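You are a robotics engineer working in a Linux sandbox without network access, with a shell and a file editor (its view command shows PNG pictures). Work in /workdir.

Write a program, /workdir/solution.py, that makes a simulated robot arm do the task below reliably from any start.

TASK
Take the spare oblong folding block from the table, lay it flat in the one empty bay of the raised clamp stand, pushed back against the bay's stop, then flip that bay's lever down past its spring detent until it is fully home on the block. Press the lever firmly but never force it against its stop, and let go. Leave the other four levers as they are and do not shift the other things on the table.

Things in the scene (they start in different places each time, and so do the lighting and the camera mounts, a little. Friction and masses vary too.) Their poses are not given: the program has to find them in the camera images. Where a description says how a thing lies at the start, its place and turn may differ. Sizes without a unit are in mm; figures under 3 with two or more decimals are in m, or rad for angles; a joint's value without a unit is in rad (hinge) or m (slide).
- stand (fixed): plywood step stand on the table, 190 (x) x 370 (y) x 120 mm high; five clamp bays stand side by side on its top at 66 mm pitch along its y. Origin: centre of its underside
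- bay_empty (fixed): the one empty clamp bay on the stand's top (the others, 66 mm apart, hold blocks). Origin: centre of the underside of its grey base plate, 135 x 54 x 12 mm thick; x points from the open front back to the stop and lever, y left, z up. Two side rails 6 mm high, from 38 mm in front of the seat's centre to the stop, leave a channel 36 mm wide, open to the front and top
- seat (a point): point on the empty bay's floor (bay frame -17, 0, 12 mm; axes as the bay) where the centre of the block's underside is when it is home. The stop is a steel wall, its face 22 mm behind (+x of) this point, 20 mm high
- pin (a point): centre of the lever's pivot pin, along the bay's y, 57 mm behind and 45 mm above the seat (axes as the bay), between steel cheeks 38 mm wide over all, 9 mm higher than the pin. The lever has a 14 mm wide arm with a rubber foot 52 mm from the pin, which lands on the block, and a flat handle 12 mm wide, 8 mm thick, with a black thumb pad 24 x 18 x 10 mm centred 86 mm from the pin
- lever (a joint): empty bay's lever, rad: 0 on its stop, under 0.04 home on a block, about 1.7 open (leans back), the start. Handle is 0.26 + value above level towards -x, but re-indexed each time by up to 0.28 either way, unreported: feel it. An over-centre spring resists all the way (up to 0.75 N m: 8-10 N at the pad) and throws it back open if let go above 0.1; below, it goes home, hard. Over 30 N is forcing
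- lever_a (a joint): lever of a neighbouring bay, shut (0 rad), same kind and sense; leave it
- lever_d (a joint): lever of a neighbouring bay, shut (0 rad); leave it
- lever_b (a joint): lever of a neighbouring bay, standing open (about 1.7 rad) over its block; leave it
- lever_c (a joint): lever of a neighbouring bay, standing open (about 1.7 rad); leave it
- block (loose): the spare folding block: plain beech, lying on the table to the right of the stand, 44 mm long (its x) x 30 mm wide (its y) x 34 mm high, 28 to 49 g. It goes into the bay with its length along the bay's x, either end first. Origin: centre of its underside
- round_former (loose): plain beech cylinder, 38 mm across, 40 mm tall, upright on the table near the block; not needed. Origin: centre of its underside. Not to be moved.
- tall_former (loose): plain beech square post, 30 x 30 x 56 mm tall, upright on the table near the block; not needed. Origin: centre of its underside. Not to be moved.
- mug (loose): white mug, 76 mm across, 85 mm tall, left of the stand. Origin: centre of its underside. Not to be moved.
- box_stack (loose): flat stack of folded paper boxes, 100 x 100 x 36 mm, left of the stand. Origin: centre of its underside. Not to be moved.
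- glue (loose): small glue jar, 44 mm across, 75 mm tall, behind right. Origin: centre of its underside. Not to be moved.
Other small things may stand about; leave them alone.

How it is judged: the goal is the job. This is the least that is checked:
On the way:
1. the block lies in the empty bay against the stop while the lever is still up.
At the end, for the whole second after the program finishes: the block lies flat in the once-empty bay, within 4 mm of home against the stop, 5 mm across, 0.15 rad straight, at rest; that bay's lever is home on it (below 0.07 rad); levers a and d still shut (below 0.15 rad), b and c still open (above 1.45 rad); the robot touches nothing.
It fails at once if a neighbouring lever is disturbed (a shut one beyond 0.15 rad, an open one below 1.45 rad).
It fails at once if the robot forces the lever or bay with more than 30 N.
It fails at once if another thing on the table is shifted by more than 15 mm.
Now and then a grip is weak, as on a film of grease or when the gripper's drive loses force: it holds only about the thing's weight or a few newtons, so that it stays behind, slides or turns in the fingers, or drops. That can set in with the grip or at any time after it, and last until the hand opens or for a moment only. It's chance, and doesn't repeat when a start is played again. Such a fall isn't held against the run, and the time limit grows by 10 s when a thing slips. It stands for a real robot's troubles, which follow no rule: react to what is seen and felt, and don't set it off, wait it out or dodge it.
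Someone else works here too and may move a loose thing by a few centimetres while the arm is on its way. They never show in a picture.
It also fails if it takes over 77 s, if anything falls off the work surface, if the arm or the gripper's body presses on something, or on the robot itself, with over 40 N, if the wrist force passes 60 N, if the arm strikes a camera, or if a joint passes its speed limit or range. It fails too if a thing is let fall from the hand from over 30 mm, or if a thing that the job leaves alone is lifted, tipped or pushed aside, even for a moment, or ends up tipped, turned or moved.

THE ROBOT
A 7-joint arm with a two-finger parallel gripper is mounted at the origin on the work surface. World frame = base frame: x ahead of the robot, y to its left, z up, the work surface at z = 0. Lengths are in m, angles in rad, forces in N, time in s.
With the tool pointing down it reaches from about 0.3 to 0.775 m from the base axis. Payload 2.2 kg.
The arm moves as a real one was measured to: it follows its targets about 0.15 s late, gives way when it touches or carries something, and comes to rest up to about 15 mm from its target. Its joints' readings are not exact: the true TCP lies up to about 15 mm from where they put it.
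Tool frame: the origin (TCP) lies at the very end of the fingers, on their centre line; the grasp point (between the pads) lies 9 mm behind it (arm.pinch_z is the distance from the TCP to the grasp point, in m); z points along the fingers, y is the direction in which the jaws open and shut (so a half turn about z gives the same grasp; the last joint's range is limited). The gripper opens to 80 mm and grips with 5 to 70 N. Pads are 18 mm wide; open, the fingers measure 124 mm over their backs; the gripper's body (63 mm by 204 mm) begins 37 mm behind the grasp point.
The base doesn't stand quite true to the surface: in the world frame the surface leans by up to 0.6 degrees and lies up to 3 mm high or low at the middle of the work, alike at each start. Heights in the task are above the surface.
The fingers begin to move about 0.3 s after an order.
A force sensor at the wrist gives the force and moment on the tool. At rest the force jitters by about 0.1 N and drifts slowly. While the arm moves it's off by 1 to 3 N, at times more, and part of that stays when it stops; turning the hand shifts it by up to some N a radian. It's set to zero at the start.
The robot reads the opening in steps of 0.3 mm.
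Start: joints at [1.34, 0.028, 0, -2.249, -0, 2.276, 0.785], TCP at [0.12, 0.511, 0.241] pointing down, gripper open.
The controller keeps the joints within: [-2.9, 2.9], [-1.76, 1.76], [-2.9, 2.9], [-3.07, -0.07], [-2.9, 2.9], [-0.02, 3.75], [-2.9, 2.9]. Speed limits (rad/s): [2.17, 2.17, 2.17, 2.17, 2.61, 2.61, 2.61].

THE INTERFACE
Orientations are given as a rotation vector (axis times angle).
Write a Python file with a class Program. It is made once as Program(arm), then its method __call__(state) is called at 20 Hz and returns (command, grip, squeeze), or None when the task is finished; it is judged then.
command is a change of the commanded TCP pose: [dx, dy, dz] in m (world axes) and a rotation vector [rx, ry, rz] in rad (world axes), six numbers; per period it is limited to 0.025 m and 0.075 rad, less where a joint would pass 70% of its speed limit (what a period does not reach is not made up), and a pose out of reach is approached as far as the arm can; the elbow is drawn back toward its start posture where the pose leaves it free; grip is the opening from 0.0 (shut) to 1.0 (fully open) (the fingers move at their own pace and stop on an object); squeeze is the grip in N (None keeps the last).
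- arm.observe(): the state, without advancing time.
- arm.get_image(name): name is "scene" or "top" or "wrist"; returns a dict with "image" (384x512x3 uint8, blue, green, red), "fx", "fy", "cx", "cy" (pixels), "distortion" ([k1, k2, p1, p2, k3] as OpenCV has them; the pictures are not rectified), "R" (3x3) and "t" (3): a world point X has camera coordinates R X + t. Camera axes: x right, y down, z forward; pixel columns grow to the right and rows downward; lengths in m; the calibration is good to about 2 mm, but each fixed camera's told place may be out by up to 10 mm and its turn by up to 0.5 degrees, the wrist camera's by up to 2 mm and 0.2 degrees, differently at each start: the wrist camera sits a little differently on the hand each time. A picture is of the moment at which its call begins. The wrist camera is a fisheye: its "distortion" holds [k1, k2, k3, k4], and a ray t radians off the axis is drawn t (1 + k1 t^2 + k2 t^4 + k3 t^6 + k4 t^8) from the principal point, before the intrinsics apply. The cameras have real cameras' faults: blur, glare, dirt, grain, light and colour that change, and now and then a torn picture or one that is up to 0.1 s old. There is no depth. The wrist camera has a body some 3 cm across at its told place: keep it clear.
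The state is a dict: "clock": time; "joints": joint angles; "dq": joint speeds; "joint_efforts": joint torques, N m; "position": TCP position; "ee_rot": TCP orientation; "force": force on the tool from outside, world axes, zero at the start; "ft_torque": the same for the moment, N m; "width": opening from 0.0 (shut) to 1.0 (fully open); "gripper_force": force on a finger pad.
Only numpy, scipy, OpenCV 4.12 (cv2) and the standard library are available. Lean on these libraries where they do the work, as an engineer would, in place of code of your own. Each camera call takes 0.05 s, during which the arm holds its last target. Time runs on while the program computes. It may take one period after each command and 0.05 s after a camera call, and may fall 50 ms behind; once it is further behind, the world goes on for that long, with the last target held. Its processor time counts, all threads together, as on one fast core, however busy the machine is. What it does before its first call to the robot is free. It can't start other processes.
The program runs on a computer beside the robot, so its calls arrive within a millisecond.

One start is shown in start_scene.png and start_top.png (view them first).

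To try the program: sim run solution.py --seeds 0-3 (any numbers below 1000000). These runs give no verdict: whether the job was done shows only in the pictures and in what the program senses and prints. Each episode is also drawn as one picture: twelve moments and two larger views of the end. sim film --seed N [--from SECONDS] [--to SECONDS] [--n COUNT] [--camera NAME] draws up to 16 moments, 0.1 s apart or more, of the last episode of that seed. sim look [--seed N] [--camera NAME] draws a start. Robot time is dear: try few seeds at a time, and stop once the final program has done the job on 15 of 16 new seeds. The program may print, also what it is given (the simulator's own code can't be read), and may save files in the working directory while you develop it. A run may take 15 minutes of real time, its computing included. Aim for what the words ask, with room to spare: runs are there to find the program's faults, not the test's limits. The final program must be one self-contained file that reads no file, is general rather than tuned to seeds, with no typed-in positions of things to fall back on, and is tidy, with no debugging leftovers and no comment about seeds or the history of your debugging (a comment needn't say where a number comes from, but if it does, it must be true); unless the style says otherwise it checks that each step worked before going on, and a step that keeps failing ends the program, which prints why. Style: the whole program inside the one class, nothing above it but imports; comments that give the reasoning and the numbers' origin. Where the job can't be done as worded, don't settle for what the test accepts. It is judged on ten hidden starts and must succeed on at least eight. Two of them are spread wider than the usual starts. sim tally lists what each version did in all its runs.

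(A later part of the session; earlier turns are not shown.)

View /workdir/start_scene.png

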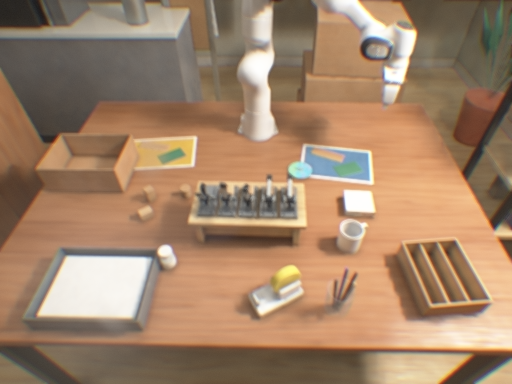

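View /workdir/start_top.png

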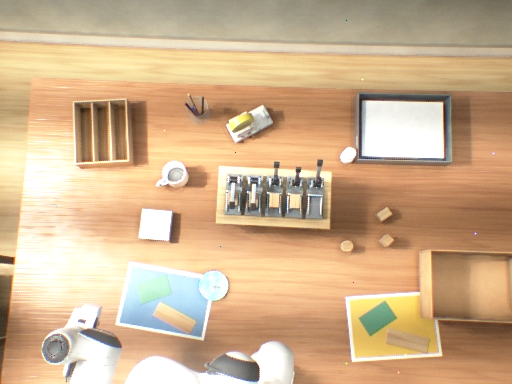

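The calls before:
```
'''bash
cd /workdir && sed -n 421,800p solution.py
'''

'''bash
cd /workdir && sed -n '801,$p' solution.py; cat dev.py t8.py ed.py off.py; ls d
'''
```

```text
        place = self.held_place(self.tool())
        return 0.008 < place[2] < 0.016 and abs(place[1]) > 0.0013

    def over_mouth(self, height):
        """The hand pose that has the held block's lowest edge at `height` over the mouth of the channel."""
        bay = self.bay()
        tilt = np.clip(self.level_tilt(), self.LEAN - 0.05, self.LEAN + 0.15)
        pose = self.at(bay, self.MOUTH_X, 0, 0.02, tilt=tilt)
        pose[:3] += bay[:3, :3] @ ([self.MOUTH_X, 0, height] - self.held_place(self.frame_of(pose)))
        return pose

    def take_back(self):
        """Return a badly held block to the table."""
        if np.linalg.norm(self.local(self.bay(), self.pose[:3])) < 0.1:
            yield from self.move(self.raised(self.pose, self.bay()[2, 3] + 0.055), *self.along_front()[::-1],
                                 [*self.taken.frame[:2, 3], 0.15, 0, 0.3, 0], tolerance=0.015)
        yield from self.measure_hold()
        yield from self.put_on_table()

    def along_front(self):
        """The way to the bay. It runs in front of the stand, so that a dropped block misses the levers."""
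        return [self.at(self.stand, -0.125, -0.25, 0.085, tilt=0.3), self.at(self.bay(), -0.125, 0, 0.075, tilt=0.3)]

    def block_in_bay(self, x, reach):
        """Look for the block in the bay near `x`; return how it lies, and its place and turn in the bay."""
        shot = self.shoot()
        self.measure_stand(shot, reach=0.015)
        fits = {size: self.fit([shot], self.shapes[size], self.bay() @ self.frame([x, 0, 0]),
                               [reach, 0.010, 0, 0, 0, 0.35]) for size in self.lies}
        # The drop into the bay is short, so the block counts as toppled only if that fits clearly better.
        size = max(fits, key=lambda s: fits[s].score + (0.05 if s == self.FLAT else 0))
        if fits[size].score < 0.5:
            self.whereabouts, self.search_at = "table", self.world(self.bay(), [-0.13, 0, 0])[:2]
            raise self.Setback("the block is not in the bay")
        there = np.linalg.inv(self.bay()) @ fits[size].frame
        return size, there[:3, 3], self.heading(there)

    def check_bay(self):
        """See where the block has come to lie; take hold again if it is not flat between the rails."""
        bay = self.bay()
        yield from self.move(self.raised(self.pose, max(self.pose[2], bay[2, 3] + 0.045)),
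                             self.at(bay, -0.065, 0, 0.07, tilt=self.LEAN), speed=0.15, tolerance=0.012)
        size, place, yaw = self.block_in_bay(-0.025, 0.03)
        self.block_x = place[0]
        if size == self.FLAT and abs(place[1]) < 0.005 and abs(yaw) < 0.25:
            return
        base = self.world(self.bay(), place)
        grasp = self.grasp_pose(base, size[2], self.heading(bay) + yaw, self.LEAN,
                                np.clip(place[0] - self.MOUTH_X + self.GRASP_OFFSET, 0, 0.016))
        yield from self.set_jaws(size[1] + 0.02)
        yield from self.move(grasp + [0, 0, 0.03, 0, 0, 0], grasp, speed=0.06, bump=6.0)
        yield from self.set_jaws(0.0)
        self.take_hold(size, base)
        raise self.Setback("the block lay askew in the bay")

    def push_home(self):
        """Push the block to the stop with the shut fingertips, the hand edgewise between the levers."""
        bay = self.bay()

        def behind(x, z):
            # The fingertips were seen to meet the block about 10 mm ahead of the TCP.
            return self.at(bay, x - self.FLAT[0] / 2 - 0.010, 0, z, tilt=self.LEAN, spin=np.pi / 2)

        if self.pose[2] < bay[2, 3] + 0.055:
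            yield from self.move(self.raised(self.pose, bay[2, 3] + 0.06), speed=0.12, settle=False)
        self.grip, self.squeeze = 0.0, 15.0
        start = self.block_x - 0.010
        yield from self.move(behind(start, 0.065), behind(start, 0.014), last=0.08, tolerance=0.007)
        stopped = yield from self.feel(behind(0.012, 0.014), force=5.0)
        yield from self.move(behind(-0.02, 0.02), behind(-0.03, 0.075),
                             self.at(bay, -0.04, 0, 0.13, tilt=0.35), speed=0.12, tolerance=0.015)
        size, place, yaw = self.block_in_bay(-0.005, 0.012)
        if not stopped or size != self.FLAT or place[0] < -0.003 or abs(place[1]) > 0.005 or abs(yaw) > 0.1:
            raise self.Setback("the block is not home against the stop")
        self.say(f"the block is home ({place[0] * 1e3:+.1f} mm along, {place[1] * 1e3:+.1f} mm across, {yaw:+.2f} rad)")

    # ------------------------------------------------------------------ the lever

    def shut_lever(self):
        """Sweep the fingertips round the pin on the thumb pad's circle until the lever stops them."""
        bay = self.bay()
        self.grip, self.squeeze = 0.0, 15.0

        def on_arc(angle):
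            # The handle leans back to at most 1.7 + 0.26 + 0.28 rad, so the sweep starts further
            # back than that, and runs level at first to stay within the handle's height.
            x, z = self.PIN + self.PAD_RADIUS * np.array([-np.cos(min(angle, 2.37)), np.sin(min(angle, 2.37))])
            x += self.PAD_RADIUS * max(0.0, angle - 2.37)
            # The hand leans as the handle comes down, which keeps its body above the next levers.
            tilt = np.interp(angle, [0.6, 1.4], [self.LEAN, 0.0])
            tilt = self.at(bay, x + 0.009, 0, z, tilt=tilt)[4]
            # It is the fingertips' front edge, 9 mm from the TCP, that follows the circle.
            return self.at(bay, x + 0.009 * np.cos(tilt), 0, z + 0.009 * np.sin(tilt), tilt=tilt)

        angle = 2.6
        start = on_arc(angle)
        over = self.local(bay, start[:3])[0]
        yield from self.move(self.at(bay, 0.0, 0, 0.175, tilt=0.25), self.at(bay, over, 0, 0.165), start,
                             last=0.1, tolerance=0.005)
        rest, lightest = self.state["force"].copy(), np.inf
        while True:
            force = np.linalg.norm(self.state["force"] - rest)
            # The lever can be home only below 0.26 + 0.28 rad, plus the pad's thickness. The
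            # spring's force dies away as the detent nears, so a new rise of 10 N is the lever
            # bearing on the block. With the arm's lag the press ends at about half of the 30 N
            # that would be forcing.
            if angle < 0.9:
                lightest = min(lightest, force)
            home = angle < 0.8 and force > min(lightest + 10.0, 17.0)
            if home or force > 20.0 or angle < -0.3:
                break
            speed = np.interp(angle, [0.65, 1.0], [0.028, 0.06])
            if angle < 0.8 and force > lightest + 3.0:
                speed = 0.012
            angle -= speed * 0.05 / self.PAD_RADIUS
            yield from self.step(on_arc(angle))
        yield from self.halt()
        if not home:
            yield from self.move(self.pose + [0, 0, 0.07, 0, 0, 0], settle=False, bump=np.inf)
            raise self.Setback("the lever did not come home under the fingers")
        where = self.local(bay, self.pose[:3])
        yield from self.move(self.at(bay, where[0] - 0.004, 0, where[2] + 0.015, tilt=self.LEAN),
                             self.at(bay, -0.045, 0, 0.14, tilt=0.4), tolerance=0.015, bump=np.inf)
        # A lever that is not past its detent has flown open by now and bared the block's top.
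        arm = np.c_[np.linspace(0.0, 0.015, 8), np.zeros(8), np.full(8, self.PIN[1] + 0.005)]
        shot = self.shoot()
        if np.median(self.woodiness(shot, bay, arm)) > self.wood_from:
            raise self.Setback("the lever has sprung open again")

    # ------------------------------------------------------------------ moving

    def step(self, pose):
        """One period towards `pose`. An integral term takes out what friction and load leave over."""
        if self.dropped():
            yield from self.let_go_lost()
        command = self.difference(pose, self.frame_of(self.pose))
        self.pose = np.array(pose, float)
        self.trail.append(self.pose)
        # The arm was seen to run about 0.2 s behind, so it is compared with the poses of then.
        # Its joints lag unequally, and adding that up at speed would only cause overshoot.
        late = np.mean(list(self.trail)[:3], axis=0)
        pace = np.linalg.norm(np.ptp(self.trail, axis=0) * [1, 1, 1, 0.15, 0.15, 0.05]) / 0.25
        yield command + 0.17 / (1 + (pace / 0.04) ** 2) * self.difference(late, self.tool())

    def move(self, *route, speed=0.35, last=None, tolerance=0.003, settle=True, bump=BUMP):
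        """Go smoothly through the poses, the final leg at speed `last`; back off if the hand meets something."""
        poses = np.vstack([self.pose, *route])
        legs = np.diff(poses, axis=0)
        # Tilting the hand swings the wrist, and so counts as travel.
        far = np.linalg.norm(legs[:, :3], axis=1) + 0.12 * np.abs(legs[:, 4])
        turn = np.hypot(np.abs(legs[:, 3]) + np.abs(legs[:, 5]), legs[:, 4])
        # Short legs are given extra time, because the arm overshoots when it accelerates hard.
        # The faster it goes the further it strays, so it also goes slowly among the things on the table.
        speeds = np.where(np.minimum(poses[:-1, 2], poses[1:, 2]) < 0.07, min(speed, 0.2), speed)
        speeds[-1] = last or speeds[-1]
        times = np.cumsum(np.r_[0, np.max([far / speeds, turn / 1.1, 1.5 * np.sqrt(far)], axis=0) + 0.01])
        path = PchipInterpolator(times, poses)
        # Speed up and slow down over `ramp` seconds.
        ramp = np.clip(times[-1], 0.1, 0.5)
        clock = np.arange(0.025, times[-1] + ramp, 0.05)
        pace = np.cumsum(np.minimum(1, np.minimum(clock, times[-1] + ramp - clock) / ramp))
        rest = self.state["force"].copy()
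        for t in np.r_[pace / pace[-1] * times[-1], [times[-1]] * (36 if settle else 0)]:
            force = self.state["force"]
            if np.linalg.norm(force - rest) > bump and np.linalg.norm(force) > np.linalg.norm(rest):
                yield from self.halt()
                yield from self.move(self.pose + [0, 0, 0.03, 0, 0, 0], settle=False, bump=np.inf)
                raise self.Setback("the hand has met something")
            if t == times[-1] and self.settled(tolerance):
                return
            yield from self.step(path(t))
        error = self.difference(self.pose, self.tool())
        if settle and (np.linalg.norm(error[:3]) > tolerance + 0.008 or np.linalg.norm(error[3:]) > 0.1):
            yield from self.halt()
            raise self.Setback("the arm does not reach its pose")

    def settled(self, tolerance):
        error = self.difference(self.pose, self.tool())
        # Still enough that a picture which is 0.1 s old is out by less than a millimetre.
        drift = np.linalg.inv(self.recent[0]) @ self.recent[-1]
        still = np.linalg.norm(drift[:3, 3]) < 0.0008 and Rotation.from_matrix(drift[:3, :3]).magnitude() < 0.004
        near = np.linalg.norm(error[:3]) < tolerance and np.linalg.norm(error[3:]) < 0.02 + 3 * tolerance
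        return np.allclose(self.trail[0], self.pose) and still and near

    def feel(self, *route, force, aim=None):
        """Advance along the poses, creeping over the last 20 mm; return whether `force` opposed the motion.

        While `aim` says that the arm is off its line, the target waits, for up to 1.5 s in all.
        """
        poses, rest = np.vstack([self.pose, *route]), self.state["force"].copy()
        marks = np.cumsum(np.r_[0, np.linalg.norm(np.diff(poses[:, :3], axis=0), axis=1) + 1e-6])
        way = (poses[-1, :3] - poses[-2, :3]) / (marks[-1] - marks[-2])
        gone, patience = 0.0, 30
        # Counting on past the end gives the arm time to catch up.
        while gone < marks[-1] + 0.004:
            if (rest - self.state["force"]) @ way > force:
                yield from self.halt()
                return True
            if aim and patience and aim():
                patience -= 1
            else:
                gone += 0.05 * np.interp(marks[-1] - gone, [0.02, 0.035], [0.015, 0.04])
            yield from self.step([np.interp(gone, marks, column) for column in poses.T])
        return False

    def halt(self):
        """Take back the lead that the target has over the arm."""
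        pose = np.r_[self.state["position"], self.trail[1][3:]]
        self.trail.extend([pose] * 6)
        yield from self.step(pose)

    def set_jaws(self, opening):
        """Order the jaws to `opening` and wait until they have stopped."""
        self.grip, self.squeeze = min(1.0, opening / self.FULL_OPENING), self.SQUEEZE
        openings = []
        # They start 0.3 s after the order.
        while len(openings) < 10 or (np.ptp(openings[-3:]) > 0.0004 and len(openings) < 40):
            yield np.zeros(6)
            openings.append(self.opening())

    def opening(self):
        return self.state["width"] * self.FULL_OPENING

    # ------------------------------------------------------------------ geometry

    @staticmethod
    def frame(origin, angles=(0, 0, 0)):
        frame = np.eye(4)
        frame[:3, :3], frame[:3, 3] = Rotation.from_rotvec(angles).as_matrix(), origin
        return frame

    @staticmethod
    def world(frame, points):
        return np.asarray(points) @ frame[:3, :3].T + frame[:3, 3]

    @staticmethod
    def local(frame, points):
        return (np.asarray(points) - frame[:3, 3]) @ frame[:3, :3]

    @staticmethod
    def heading(frame):
        return np.arctan2(frame[1, 0], frame[0, 0])

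    @staticmethod
    def turn(pose):
        return Rotation.from_euler("ZYZ", [pose[3], -pose[4], pose[5]]) * Rotation.from_rotvec([np.pi, 0, 0])

    @staticmethod
    def raised(pose, z):
        return np.r_[pose[:2], z, pose[3:]]

    def frame_of(self, pose):
        return self.frame(pose[:3], self.turn(pose).as_rotvec())

    def tool(self):
        return self.frame(self.state["position"], self.state["ee_rot"])

    def bay(self):
        return self.stand @ self.frame([0, self.slot * self.PITCH, 0])

    def difference(self, pose, frame):
        """The command that leads from `frame` to `pose`."""
        turn = self.turn(pose) * Rotation.from_matrix(frame[:3, :3]).inv()
        return np.r_[pose[:3] - frame[:3, 3], turn.as_rotvec()]

    def at(self, frame, x, y, z, tilt=0.0, spin=0.0):
        """A hand pose in a bay's frame, with the nearest tilt that the arm can reach there."""
        point = self.world(frame, [x, y, z])
        point[:2] *= max(1.0, 0.32 / np.hypot(*point[:2]))
        tilts = sorted(np.arange(-40, 41) * 0.01 + tilt, key=lambda t: abs(t - tilt))
        poses = [np.r_[point, self.heading(frame), t, spin] for t in tilts]
        return next((pose for pose in poses if 0.22 < self.stretch(pose) < 0.69), poses[0])

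    @staticmethod
    def stretch(pose):
        """Distance from shoulder to wrist, which the elbow allows to be between 0.20 and 0.72 m.

        The joint limits are those of a Franka arm: its shoulder is 0.333 m up, and its wrist is
        0.22 m behind the TCP and 0.088 m to the side of the tool's axis.
        """
        fingers = np.array([np.sin(pose[4]) * np.cos(pose[3]), np.sin(pose[4]) * np.sin(pose[3]), -np.cos(pose[4])])
        axis_point = pose[:3] - 0.22 * fingers
        outward = np.r_[axis_point[:2], 0.0]
        outward -= fingers * (outward @ fingers)
        return np.linalg.norm(axis_point - 0.088 * outward / np.linalg.norm(outward) - [0, 0, 0.333])

    def reachable(self, pose):
        # The last joint is in the middle of its range with the hand's heading 45 degrees left of
        # the arm's. The sixth runs out when a hand near the base is laid far over outwards.
        swing = pose[3] - np.arctan2(pose[1], pose[0])
        near = 0.24 + 0.35 * max(0.0, pose[4] * np.cos(swing) - self.LEAN)
        return abs(swing - np.pi / 4) < 2.5 and near < self.stretch(pose) < 0.69

    def gap(self, pose, opening):
        """Least distance from the hand to the clutter."""
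        jaw = opening / 2
        # Boxes in the tool frame (centre, half size): fingertips, finger roots, the body's narrow
        # lower part, the body, the camera and the wrist.
        boxes = np.array([[0, 0, -0.010, 0.010, jaw + 0.014, 0.010], [0, 0, -0.033, 0.011, jaw + 0.024, 0.013],
                          [0, 0, -0.056, 0.025, 0.102, 0.010], [0, 0, -0.100, 0.032, 0.102, 0.035],
                          [0.067, 0.017, -0.093, 0.017, 0.017, 0.017], [0, 0, -0.215, 0.055, 0.055, 0.085]])
        points = self.local(self.frame_of(pose), self.clutter)
        points = points[np.linalg.norm(points - [0, 0, -0.12], axis=1) < 0.22]
        outside = np.maximum(np.abs(points[:, None] - boxes[:, :3]) - boxes[:, 3:], 0)
        return np.linalg.norm(outside, axis=2).min(initial=0.1)

    def stand_outline(self):
        """Top points of the stand's board and of the space that its levers may take."""
        x, y = (a.ravel() for a in np.meshgrid(np.linspace(-0.085, 0.115, 17), np.linspace(-0.187, 0.187, 31)))
        z = np.where((np.abs(y) < 0.152) & (x > -0.05), np.where(x > 0.035, 0.145, 0.106), -0.01)
        rim = (np.abs(y) > 0.135) | (x < -0.03) | (x > 0.1)
        return self.world(self.stand, np.c_[x, y, z][rim])

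    def columns(self, tops):
        """Fill in the space under top points."""
        points = (tops[:, None] - np.arange(0, 0.28, 0.025)[:, None] * [0, 0, 1]).reshape(-1, 3)
        return points[points[:, 2] > self.table_z + 0.005]

    def seen_free(self, base):
        """Whether the survey saw bare table all round this point."""
        bare = np.linalg.norm(self.bare - base[:2], axis=1) < 0.04
        return bare.sum() > 150 and np.linalg.norm(self.clutter[:, :2] - base[:2], axis=1).min() > 0.05

    # ------------------------------------------------------------------ seeing

    def shoot(self, name="wrist"):
        """A picture with the arm at rest: the median of three, which takes out grain and a torn one."""
        shots = deque((self.arm.get_image(name) for _ in range(3)), maxlen=3)
        for _ in range(6):
            if np.linalg.norm(np.ptp([s["R"].T @ s["t"] for s in shots], axis=0)) < 0.0006:
                break
            shots.append(self.arm.get_image(name))
        shot = dict(shots[1], image=np.median([s["image"] for s in shots], axis=0).astype(np.uint8))
        self.state = self.arm.observe()
        return self.prepare(shot, self.camera(shot) @ self.hand_in_camera)

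    def camera(self, shot):
        return self.frame(-shot["R"].T @ shot["t"], Rotation.from_matrix(shot["R"].T).as_rotvec())

    @staticmethod
    def prepare(shot, tool):
        image = cv2.GaussianBlur(shot["image"].astype(np.float32), (0, 0), 0.7) + 6
        shot["redness"] = np.log(image[..., 2] / image[..., 0])
        # Edges are sought in colours divided by the light round about; a ratio taken pixel by
        # pixel would shift a blurred edge towards its dark side.
        blue, green, red = cv2.split(image / cv2.GaussianBlur(image.mean(axis=2), (0, 0), 7)[..., None])
        # Beech is brighter and yellower than the table, and any wood is much redder than steel.
        shot["beech"] = cv2.merge([(red + green) / 2.3, 3 * (green - 0.46 * red - 0.54 * blue), (red - blue) / 2])
        shot["tool"], shot["centre"] = tool, -shot["R"].T @ shot["t"]
        shot["K"] = np.array([[shot["fx"], 0, shot["cx"]], [0, shot["fy"], shot["cy"]], [0, 0, 1]])
        return shot

    @staticmethod
    def project(shot, points):
        inside = (points @ shot["R"].T + shot["t"]).reshape(-1, 1, 3)
        if len(shot["distortion"]) == 4:
            pixels = cv2.fisheye.distortPoints(inside[..., :2] / np.maximum(inside[..., 2:], 1e-3),
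                                               shot["K"], shot["distortion"])
        else:
            pixels = cv2.projectPoints(inside, np.zeros(3), np.zeros(3), shot["K"], shot["distortion"])[0]
        return pixels.reshape(*points.shape[:-1], 2)

    @staticmethod
    def sample(image, pixels):
        grid = pixels.reshape(len(pixels), -1, 2).astype(np.float32)
        values = cv2.remap(image, grid, None, cv2.INTER_LINEAR, borderMode=cv2.BORDER_REPLICATE)
        return values.reshape(*pixels.shape[:-1], -1)

    def woodiness(self, shot, frame, points):
        return self.sample(shot["redness"], self.project(shot, self.world(frame, points)))

    def stand_from_above(self, shot):
        """Match five dark plates on a light board to the top picture, over the arm's reach."""
        step = 0.003
        x, y = np.meshgrid(np.arange(0.2, 0.95, step), np.arange(-0.55, 0.55, step), indexing="ij")
        ground = np.stack([x, y, np.full_like(x, self.SEAT_HEIGHT)], axis=-1)
        plan = self.sample(shot["image"], self.project(shot, ground)).astype(np.float32) @ np.float32([-1.3, 1, 1])
        u, v = np.meshgrid(np.arange(-50, 51) * step, np.arange(-75, 76) * step, indexing="ij")
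        matches = []
        for yaw in np.arange(-0.6, 0.61, 0.03):
```

```text
            along, across = u * np.cos(yaw) + v * np.sin(yaw), v * np.cos(yaw) - u * np.sin(yaw)
            aside = np.abs((across + self.PITCH / 2) % self.PITCH - self.PITCH / 2)
            row = (np.abs(along - self.PLATE_X) < self.PLATE[0] / 2) & (np.abs(across) < 2 * self.PITCH + self.PLATE[1] / 2)
            board = (np.abs(along - 0.012) < 0.093) & (np.abs(across) < 0.183) & ~row
            steel = row & (aside < self.PLATE[1] / 2) & ~((np.abs(along) < 0.026) & (aside < 0.018))
            template = (board / board.sum() - steel / steel.sum()).astype(np.float32)
            _, value, _, (j, i) = cv2.minMaxLoc(cv2.matchTemplate(plan, template, cv2.TM_CCORR))
            matches.append((value, yaw, i + 50, j + 75))
        _, yaw, i, j = max(matches)
        return self.frame(ground[i, j], [0, 0, yaw])

    def measure_stand(self, shot, reach):
        """Fit the outlines of the steel plates and of the blocks on them to a wrist picture."""
        eye = self.local(self.stand, shot["centre"])
        parts = []
        for k in range(-2, 3):
            y = k * self.PITCH
            # Of a plate, only the bare front part is never hidden. Its flanks mirror the plywood,
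            # so only the top edge that is turned away counts. The faces are swapped because a
            # plate is steel against wood, and a block is wood against steel.
            apron = self.prism((0.03, *self.PLATE[1:]), [self.PLATE_FRONT + 0.015, y, -self.PLATE[2]])
            parts.append(apron[[1, 2, 3, 6] if abs(y - eye[1]) < 0.1 else [2, 6]][:, [0, 1, 3, 2]])
            if k != self.slot:
                # Seen from aside, a block's long edges have plywood behind them.
                block = self.prism(self.FLAT, [0, y, 0])
                parts.append(block[[0, 1, 2, 3, 6] if abs(y - eye[1]) < 0.03 else [0, 2, 6]])
        fit = self.fit([shot], np.vstack(parts), self.stand, [reach, reach, 0.012, 0, 0, 2 * reach],
                       against_steel=True)
        if fit.score < 0.25:
            raise self.Setback("cannot make out the stand")
        self.stand = fit.frame
        if self.slot is None:
            self.table_z = self.stand[2, 3] - self.SEAT_HEIGHT

    def identify(self, shots, near, reach, sizes):
        """Return the block near a frame and its score; no block if a former fits better or nothing fits."""
        start = self.frame([*near[:2, 3], self.table_z], [0, 0, self.heading(near)])
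        fits = {size: self.fit(shots, self.shapes[size], start,
                               [reach, reach, 0.003, 0, 0, 0 if size == self.ROUND else np.pi / 2])
                for size in sizes}
        size = max(fits, key=lambda s: fits[s].score)
        if size in (self.POST, self.ROUND) or fits[size].score < 0.5:
            return None, 0.0
        return self.Piece(fits[size].frame, size), fits[size].score

    @staticmethod
    def prism(size, base=(0, 0, 0), sides=4):
        """Edges of a box or a cylinder: top, bottom, then upright.

        An edge is its two ends and the normals of the faces to its left and right.
        """
        angles = (np.arange(sides) - 0.5) * 2 * np.pi / sides
        ring = np.c_[np.cos(angles), np.sin(angles), np.zeros(sides)] * size * (0.5 ** 0.5 if sides == 4 else 0.51) + base
        onward = np.roll(ring, -1, axis=0)
        up = np.tile([0.0, 0.0, 1.0], (sides, 1))
        out = np.cross(onward - ring, up)
        out /= np.linalg.norm(out, axis=1, keepdims=True)
        top = up * size[2]
        return np.vstack([np.stack([ring + top, onward + top, up, out], axis=1),
                          np.stack([ring, onward, out, -up], axis=1),
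                          np.stack([ring, ring + top, np.roll(out, 1, axis=0), out], axis=1)])

    def edge_points(self, shot, model, frames):
        """For each frame and edge: pixels along it, their normals, its weight, and its side of the outline."""
        ends = model[:, :1] + np.linspace(0.1, 0.9, 6)[:, None] * (model[:, 1:2] - model[:, :1])
        pixels = self.project(shot, np.einsum("fij,esj->fesi", frames[:, :3, :3], ends) + frames[:, None, None, :3, 3])
        chord = pixels[:, :, -1] - pixels[:, :, 0]
        length = np.linalg.norm(chord, axis=-1) + 1e-6
        leftward = chord[..., ::-1] * [1, -1] / length[..., None]
        eye = np.einsum("fji,fj->fi", frames[:, :3, :3], shot["centre"] - frames[:, :3, 3])
        facing = np.einsum("fei,eki->fek", eye[:, None] - model[:, 0], model[:, 2:]) > 0
        side = facing[..., 0].astype(float) - facing[..., 1]
        crease = facing.all(axis=-1) & (np.sum(model[:, 2] * model[:, 3], axis=1) < 0.5)
        # The hand's body fills the wrist picture below this curve.
        u, v = pixels[..., 0], pixels[..., 1]
        shown = ((v > 2) & (np.abs(u - 256) < 245) & (v < 297 - 38 * ((u - 230) / 190) ** 2)).mean(axis=-1) > 0.8
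        return pixels, leftward[:, :, None], length * ((side != 0) | crease) * shown, side

    @staticmethod
    def contrast(step, side, against_steel):
        """How plain an edge is, from 0 to 1, given the step in the picture across it."""
        if against_steel:
            size = np.maximum(step[..., 0] * side, 0) / 1.5
        else:
            size = np.linalg.norm(step, axis=-1)
        return size / (size + 0.1)

    def edge_score(self, shots, images, model, frames, span, against_steel):
        total, weights = 0.0, 1e-6
        for shot, image in zip(shots, images):
            pixels, leftward, weight, side = self.edge_points(shot, model, frames)
            step = (self.sample(image, pixels + span * leftward) - self.sample(image, pixels - span * leftward)).mean(axis=2)
            if against_steel:
                weight = weight * np.abs(side)
            total = total + (weight * self.contrast(step, side, against_steel)).sum(axis=1)
            weights = weights + weight.sum(axis=1)
        return total / (weights + 10)

    def fit(self, shots, model, start, spread, against_steel=False, search=True, pivot=(0, 0, 0)):
        """Fit an edge model to pictures, within `spread` (shift and turn in its own axes) of `start`."""
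        spread = np.array(spread, float)
        free = spread > 0
        images = [shot["redness" if against_steel else "beech"] for shot in shots]

        def frames(values):
            change = np.zeros((len(values), 6))
            change[:, free] = values * spread[free]
            moved = np.tile(np.eye(4), (len(values), 1, 1))
            moved[:, :3, :3] = Rotation.from_rotvec(change[:, 3:]).as_matrix()
            moved[:, :3, 3] = change[:, :3] + pivot - moved[:, :3, :3] @ pivot
            return start @ moved

        best = np.zeros(free.sum())
        if search:
            # Edges blurred to about 2 mm make a peak that is wide enough to be found.
            blur = np.clip(0.002 * shots[0]["fx"] / np.linalg.norm(shots[0]["centre"] - start[:3, 3]), 1.0, 3.0)
            soft = [cv2.GaussianBlur(image, (0, 0), blur) for image in images]
            best = differential_evolution(
                lambda values: -self.edge_score(shots, soft, model, frames(values.T), 1.5 * blur, against_steel),
                [(-1, 1)] * len(best), x0=best, popsize=16, maxiter=18, tol=0, polish=False,
                vectorized=True, updating="deferred", seed=0).x
        # Then pull each edge to the sharpest step near it, within fewer pixels each time.
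        for window in (5, 4, 3, 2):
            shifts = np.arange(-window, window + 0.1, 0.25)
            targets = []
            for shot, image in zip(shots, images):
                pixels, leftward, weight, side = (a[0] for a in self.edge_points(shot, model, frames(best[None])))
                halves = pixels.reshape(-1, 2, 3, 1, 2) + shifts[:, None] * leftward[:, None, None]
                across = leftward[:, None, None]
                step = (self.sample(image, halves + across) - self.sample(image, halves - across)).mean(axis=2)
                plain = self.contrast(step, side[:, None, None], against_steel)
                shift = shifts[np.argmax(plain * (1 - 0.1 * (shifts / window) ** 2), axis=-1)]
                goal = pixels + np.repeat(shift, 3, axis=1)[..., None] * leftward
                trust = np.repeat(1.5 * plain.max(axis=-1) ** 2, 3, axis=1) * np.sqrt(np.minimum(weight, 40) / 40)[:, None]
                targets.append((shot, goal, leftward, trust))

            def misfit(change):
                values = best + change
                errors = [(np.sum((self.edge_points(shot, model, frames(values[None]))[0][0] - goal) * leftward, axis=-1)
                           * trust).ravel() for shot, goal, leftward, trust in targets]
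                return np.concatenate([*errors, 2 * values * (spread[free] < 0.2)])

            best = best + least_squares(misfit, 0 * best, bounds=(-1.2 - best, 1.2 - best), loss="cauchy",
                                        f_scale=0.1 * window, max_nfev=8, xtol=1e-3).x
            best = np.clip(best, -1.15, 1.15)
        frame = frames(best[None])
        return self.Fit(frame[0], self.edge_score(shots, images, model, frame, 1.5, against_steel)[0])

    def height_map(self, first, second):
        """Tops (x, y, z) of whatever stands on the table, in 5 mm cells, from two wrist pictures."""
        baseline = second["centre"] - first["centre"]
        span = np.linalg.norm(baseline)
        sideways = np.cross([0, 0, -1], baseline)
        axes = np.array([baseline, sideways, np.cross(baseline, sideways)])
        axes /= np.linalg.norm(axes, axis=1, keepdims=True)
        # Both are redrawn as seen by a pinhole camera that looks straight down.
        focal, size = 240.0, 520
        pinhole = np.array([[focal, 0, size / 2], [0, focal, size / 2], [0, 0, 1]])
        views, valid = [], []
        for shot in (first, second):
            u, v = cv2.fisheye.initUndistortRectifyMap(shot["K"], shot["distortion"], axes @ shot["R"].T,
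                                                       pinhole, (size, size), cv2.CV_32FC1)
            views.append(cv2.remap(cv2.GaussianBlur(shot["image"], (0, 0), 0.7), u, v, cv2.INTER_LINEAR))
            valid.append((v > 2) & (v < 236) & (np.abs(u - 256) < 200))    # the fingers begin at row 240
        least = int(focal * span / (first["centre"][2] + 0.03))
        disparity = cv2.StereoSGBM_create(least, 48, 5, P1=600, P2=4000, disp12MaxDiff=1, uniquenessRatio=10,
                                          speckleWindowSize=60, speckleRange=1,
                                          mode=cv2.STEREO_SGBM_MODE_HH4).compute(*views) / 16.0
        v, u = np.nonzero((disparity >= least) & valid[0])
        shift = disparity[v, u]
        points = (np.c_[u - size / 2, v - size / 2, np.full(len(u), focal)] * (span / shift)[:, None]) @ axes + first["centre"]
        points = points[valid[1][v, np.maximum(u - shift, 0).astype(int)]]
        if len(points) < 5000:
            raise self.Setback("the two survey pictures do not match")
        # Heights count from the plane that most points lie in, as small errors of the poses bend them.
        terms = np.c_[points[:, :2] - first["centre"][:2], np.ones(len(points))]
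        plane = least_squares(lambda p: terms[::25] @ p - points[::25, 2], [0, 0, np.median(points[:, 2])],
                              loss="cauchy", f_scale=0.002).x
        height = points[:, 2] - terms @ plane
        cells, which, count = np.unique(np.round(points[:, :2] / 0.005) @ [1, 1j], return_inverse=True, return_counts=True)
        top = ndimage.median(height, which, np.arange(len(cells)))
        cells = np.c_[cells.real * 0.005, cells.imag * 0.005, top + self.table_z]
        self.bare = cells[np.abs(top) < 0.008, :2]
        return cells[(top > 0.016) & (count >= 5)]

    def blobs(self, cells):
        """Masks of the connected groups of cells that are about as large as the block."""
        index = np.round(cells[:, :2] / 0.005).astype(int) + 250
        grid = np.zeros((500, 500), bool)
        grid[tuple(index.T)] = True
        labels = ndimage.label(ndimage.binary_opening(ndimage.binary_closing(grid), np.ones((2, 2))))[0][tuple(index.T)]
        groups = [labels == label for label in np.unique(labels[labels > 0])]
        return [group for group in groups if group.sum() >= 15 and np.ptp(cells[group, :2], axis=0).max() < 0.085]
import sys; sys.path.insert(0,'/workdir')
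import numpy as np, pickle, time, os
import solution
np.set_printoptions(precision=3,suppress=True,linewidth=160)
class Program(solution.Program):
    def __init__(s,arm):
        super().__init__(arm); s.f=None; s.buf=[]; s.n=0
    def rec(s,*a):
        s.buf.append(a)
        if s.f:
            for b in s.buf: pickle.dump(b,s.f)
            s.f.flush(); s.buf=[]
    def __call__(s,st):
        r=super().__call__(st)
        s.rec('st',st,s.pose,s.grip)
        return r
    def stand_from_above(s,shot):
        F=super().stand_from_above(shot)
        if not s.f:
            n='L%d_%d'%(round(F[0,3]*1e3),round(F[1,3]*1e3)); print('log',n); s.f=open('/workdir/d/'+n+'.pk','wb')
        return F
    def shoot(s,name='wrist'):
        sh=super().shoot(name); s.n+=1; sh['n']=s.n
        s.rec('shot',s.n,s.state['clock'],{k:v for k,v in sh.items() if k not in('beech','redness')}); return sh
    def fit(s,shots,model,*a,**k):
        r=super().fit(shots,model,*a,**k); s.rec('fit',shots[0]['n'],model,r.frame,r.score,sys._getframe(1).f_code.co_name); return r
    def plan_grasp(s,b):
        r=super().plan_grasp(b)
        if getattr(s,'lb',None) is b: return r
        s.lb=b; s.say(f'plan {b.size} {b.frame[:3,3]} {r[0][3:]} gap {s.gap(r[0],r[1]+.022):.3f}'); return r
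    def measure_hold(s,shot=None):
        h=s.held
        yield from super().measure_hold(shot); s.say(f'held {s.held[:3,3]*1e3} tilt {s.level_tilt():.3f} w {s.opening():.4f}')
    def feel(s,*a,**k):
        r=yield from super().feel(*a,**k); s.say(f'feel {r} tcp {s.local(s.bay(),s.state["position"])*1e3}'); return r
    def block_in_bay(s,*a):
        r=super().block_in_bay(*a); s.say(f'in bay {r[0]} {r[1]*1e3} {r[2]:.3f}'); s.rec('bay',s.bay()); return r
    def sight_bay(s):
        r=yield from super().sight_bay(); s.say(f'sight {r*1e3}'); return r
from show import *
for f in sorted(glob.glob('d/L*')):
    n=f[2:-3]; L=load(n); P=mk(); sh={r[1]:P.prepare(dict(r[3]),r[3]['tool']) for r in L if r[0]=='shot' and r[1]<5}
    f=[r for r in L if r[0]=='fit'][0]; P.stand=f[3]
    x, y = np.meshgrid(np.linspace(-0.02, 0.012, 9), np.linspace(-0.016, 0.016, 17))
    top = np.c_[x.ravel(), y.ravel(), np.full(x.size, .0)]
    print(n,np.array([np.percentile(P.woodiness(sh[2], P.stand, top + [0, k * .066, 0]), 85) for k in range(-2, 3)]).round(2))
    if n=='L530_-10':
        P.table_z=P.stand[2,3]-.132; cells=P.height_map(sh[3],sh[4]); F=[r for r in L if r[0]=='fit' and r[1]==3][0][3]
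        own=np.all(np.abs(P.local(F, cells)[:, :2]) < np.array([.022,.015]) + 0.014, axis=1)
        print(P.local(P.stand,F[:3,3]),P.heading(F)-P.heading(P.stand))
        for nm,cl in (('cells',cells[~own]),('stand',P.stand_outline())):
            P.clutter=P.columns(cl)
            for t in (0,.3,.56,.8): print(nm,t,[round(P.gap(P.grasp_pose(F[:3,3],.034,P.heading(F)+k*np.pi/2,t,0),.052+.014*(k%2))*1e3) for k in range(4)])
        im=np.zeros((700,700,3),np.uint8)
        for c in P.local(P.stand,cells): cv2.circle(im,(int(-c[1]*1e3),int(350-c[0]*1e3)),2,tuple(int(v) for v in cv2.applyColorMap(np.uint8([[np.clip((c[2]+.132)*1500,0,255)]]),cv2.COLORMAP_TURBO)[0,0]),-1)
        for c in P.local(P.stand,P.stand_outline()): cv2.circle(im,(int(-c[1]*1e3),int(350-c[0]*1e3)),1,(255,255,255),-1)
        cv2.imwrite('v.png',im)
s=open('solution.py').read()
def rep(a,b):
    global s
    assert s.count(a)==1,(s.count(a),a)
    s=s.replace(a,b); open('solution.py','w').write(s)
from u import *
import glob,time,importlib,sys
from solution import Program
class A: pinch_z=.0088
def mk(): return Program(A())
def prep(P,im): 
    c,s=im; return P.prepare(dict(c),P.frame(s['position'],s['ee_rot']))
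def draw(P,shot,items,k=2):
    im=cv2.resize(shot['image'],None,fx=k,fy=k,interpolation=cv2.INTER_CUBIC)
    for model,F in items:
        px,l,w,s=P.edge_points(shot,model,F[None])
        for p,ww in zip(px[0],w[0]):
            if ww>0:
                for q in p: cv2.circle(im,tuple(((q+.5)*k-.5).round().astype(int)),1,(0,255,0),-1)
    return im
def spy(P):
    P.fits=[]; f=P.fit
    def g(shots,model,*a,**k):
        r=f(shots,model,*a,**k); P.fits.append((model,r)); return r
    P.fit=g
if __name__=='__main__':
  o=[];o2=[]
  for f in sorted(glob.glob('d/r[12]*')):
    log,ims,b=pickle.load(open(f,'rb')); P=mk(); spy(P); print(f)
    t=time.process_time(); S0=P.stand_from_above(prep(P,ims[0])); print('top',S0[:3,3],time.process_time()-t)
    for i in ((1,2,3,4) if 'r1' in f else (1,)):
        P.stand=S0; sh=prep(P,ims[i]); t=time.process_time(); P.measure_stand(sh,.03)
        x, y = np.meshgrid(np.linspace(-0.018, 0.018, 7), np.linspace(-0.012, 0.012, 7))
        top = np.c_[x.ravel(), y.ravel(), np.full(x.size, .034)]
        wood = np.array([np.percentile(P.woodiness(sh, P.stand, top + [0, k * .066, 0]), 75) for k in range(-2, 3)])
        print(i,P.stand[:3,3],Ro.from_matrix(P.stand[:3,:3]).as_rotvec(),round(P.fits[-1][1].score,2),wood,round(time.process_time()-t,2))
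        if i==3:
            st=P.stand; m=P.fits[-1]
            pl=np.vstack([P.prism(P.PLATE,[.017,k*.066,-.012])[[1,2,3,5,6,7]][:,[0,1,3,2]] for k in range(-2,3)])
            F=P.fit([sh],pl,st,[.01,.01,.01,.02,0,.05],True,False).frame; print('   plates only',P.local(st,F[:3,3])*1e3)
            for k in range(-2,3):
                r=P.fit([sh],P.shapes[P.FLAT],st@P.frame([0,k*.066,0]),[.005,.005,0,0,0,.1],True,False); print('     ',k,P.local(st,r.frame[:3,3])*1e3-[0,k*66,0],round(r.score,2))
            P.fits.append(m)
        if i==3 or 'r2' in f: o.append(draw(P,sh,[(P.fits[-1][0],P.stand)])[100:620,150:850])
    if 'r2' in f:
        shots=[prep(P,ims[i]) for i in (2,3)]; t=time.process_time()
        cells=P.height_map(*shots); print(time.process_time()-t); it=[]
        for bl in P.blobs(cells):
            if abs(np.percentile(cells[bl,2],75)-P.table_z-.04)>.018 or bl.sum()<35: continue
            c=P.frame([*np.median(cells[bl,:2],0),P.table_z]); t=time.process_time(); pc,sc=P.identify(shots,c,.012,[P.FLAT])
            print(c[:2,3],bl.sum(),round(np.percentile(cells[bl,2],75)-P.table_z,4),np.array([x[1].score for x in P.fits[-3:]]),pc and pc.frame[:3,3],round(time.process_time()-t,2))
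            if pc:
                sh=prep(P,ims[4]); p2,_=P.identify([sh],pc.frame,.05,[P.FLAT]); print('   close',np.array([x[1].score for x in P.fits[-3:]]),p2 and p2.frame[:3,3])
                if p2: it.append((P.shapes[p2.size],p2.frame))
        o2.append(draw(P,prep(P,ims[4]),it)[:620,150:850])
  cv2.imwrite('v.png',grid(o,3)); cv2.imwrite('v2.png',grid(o2,3))
L461_128.pk
L476_182.pk
L488_167.pk
L530_-10.pk
L551_182.pk
L557_203.pk
L566_-7.pk
L566_-70.pk
L566_101.pk
L581_41.pk
L611_8.pk
L614_116.pk
L620_137.pk
L623_59.pk
r1_127479.pk
r1_142638.pk
r1_166506.pk
r2_100584.pk
r2_118632.pk
r2_127479.pk
r2_181494.pk
r2_181569.pk
r2_61641.pk
s0_0.pk
s0_1.pk
s0_2.pk
s0_3.pk
s0_4.pk
s0_5.pk
s0_6.pk
s0_7.pk
```

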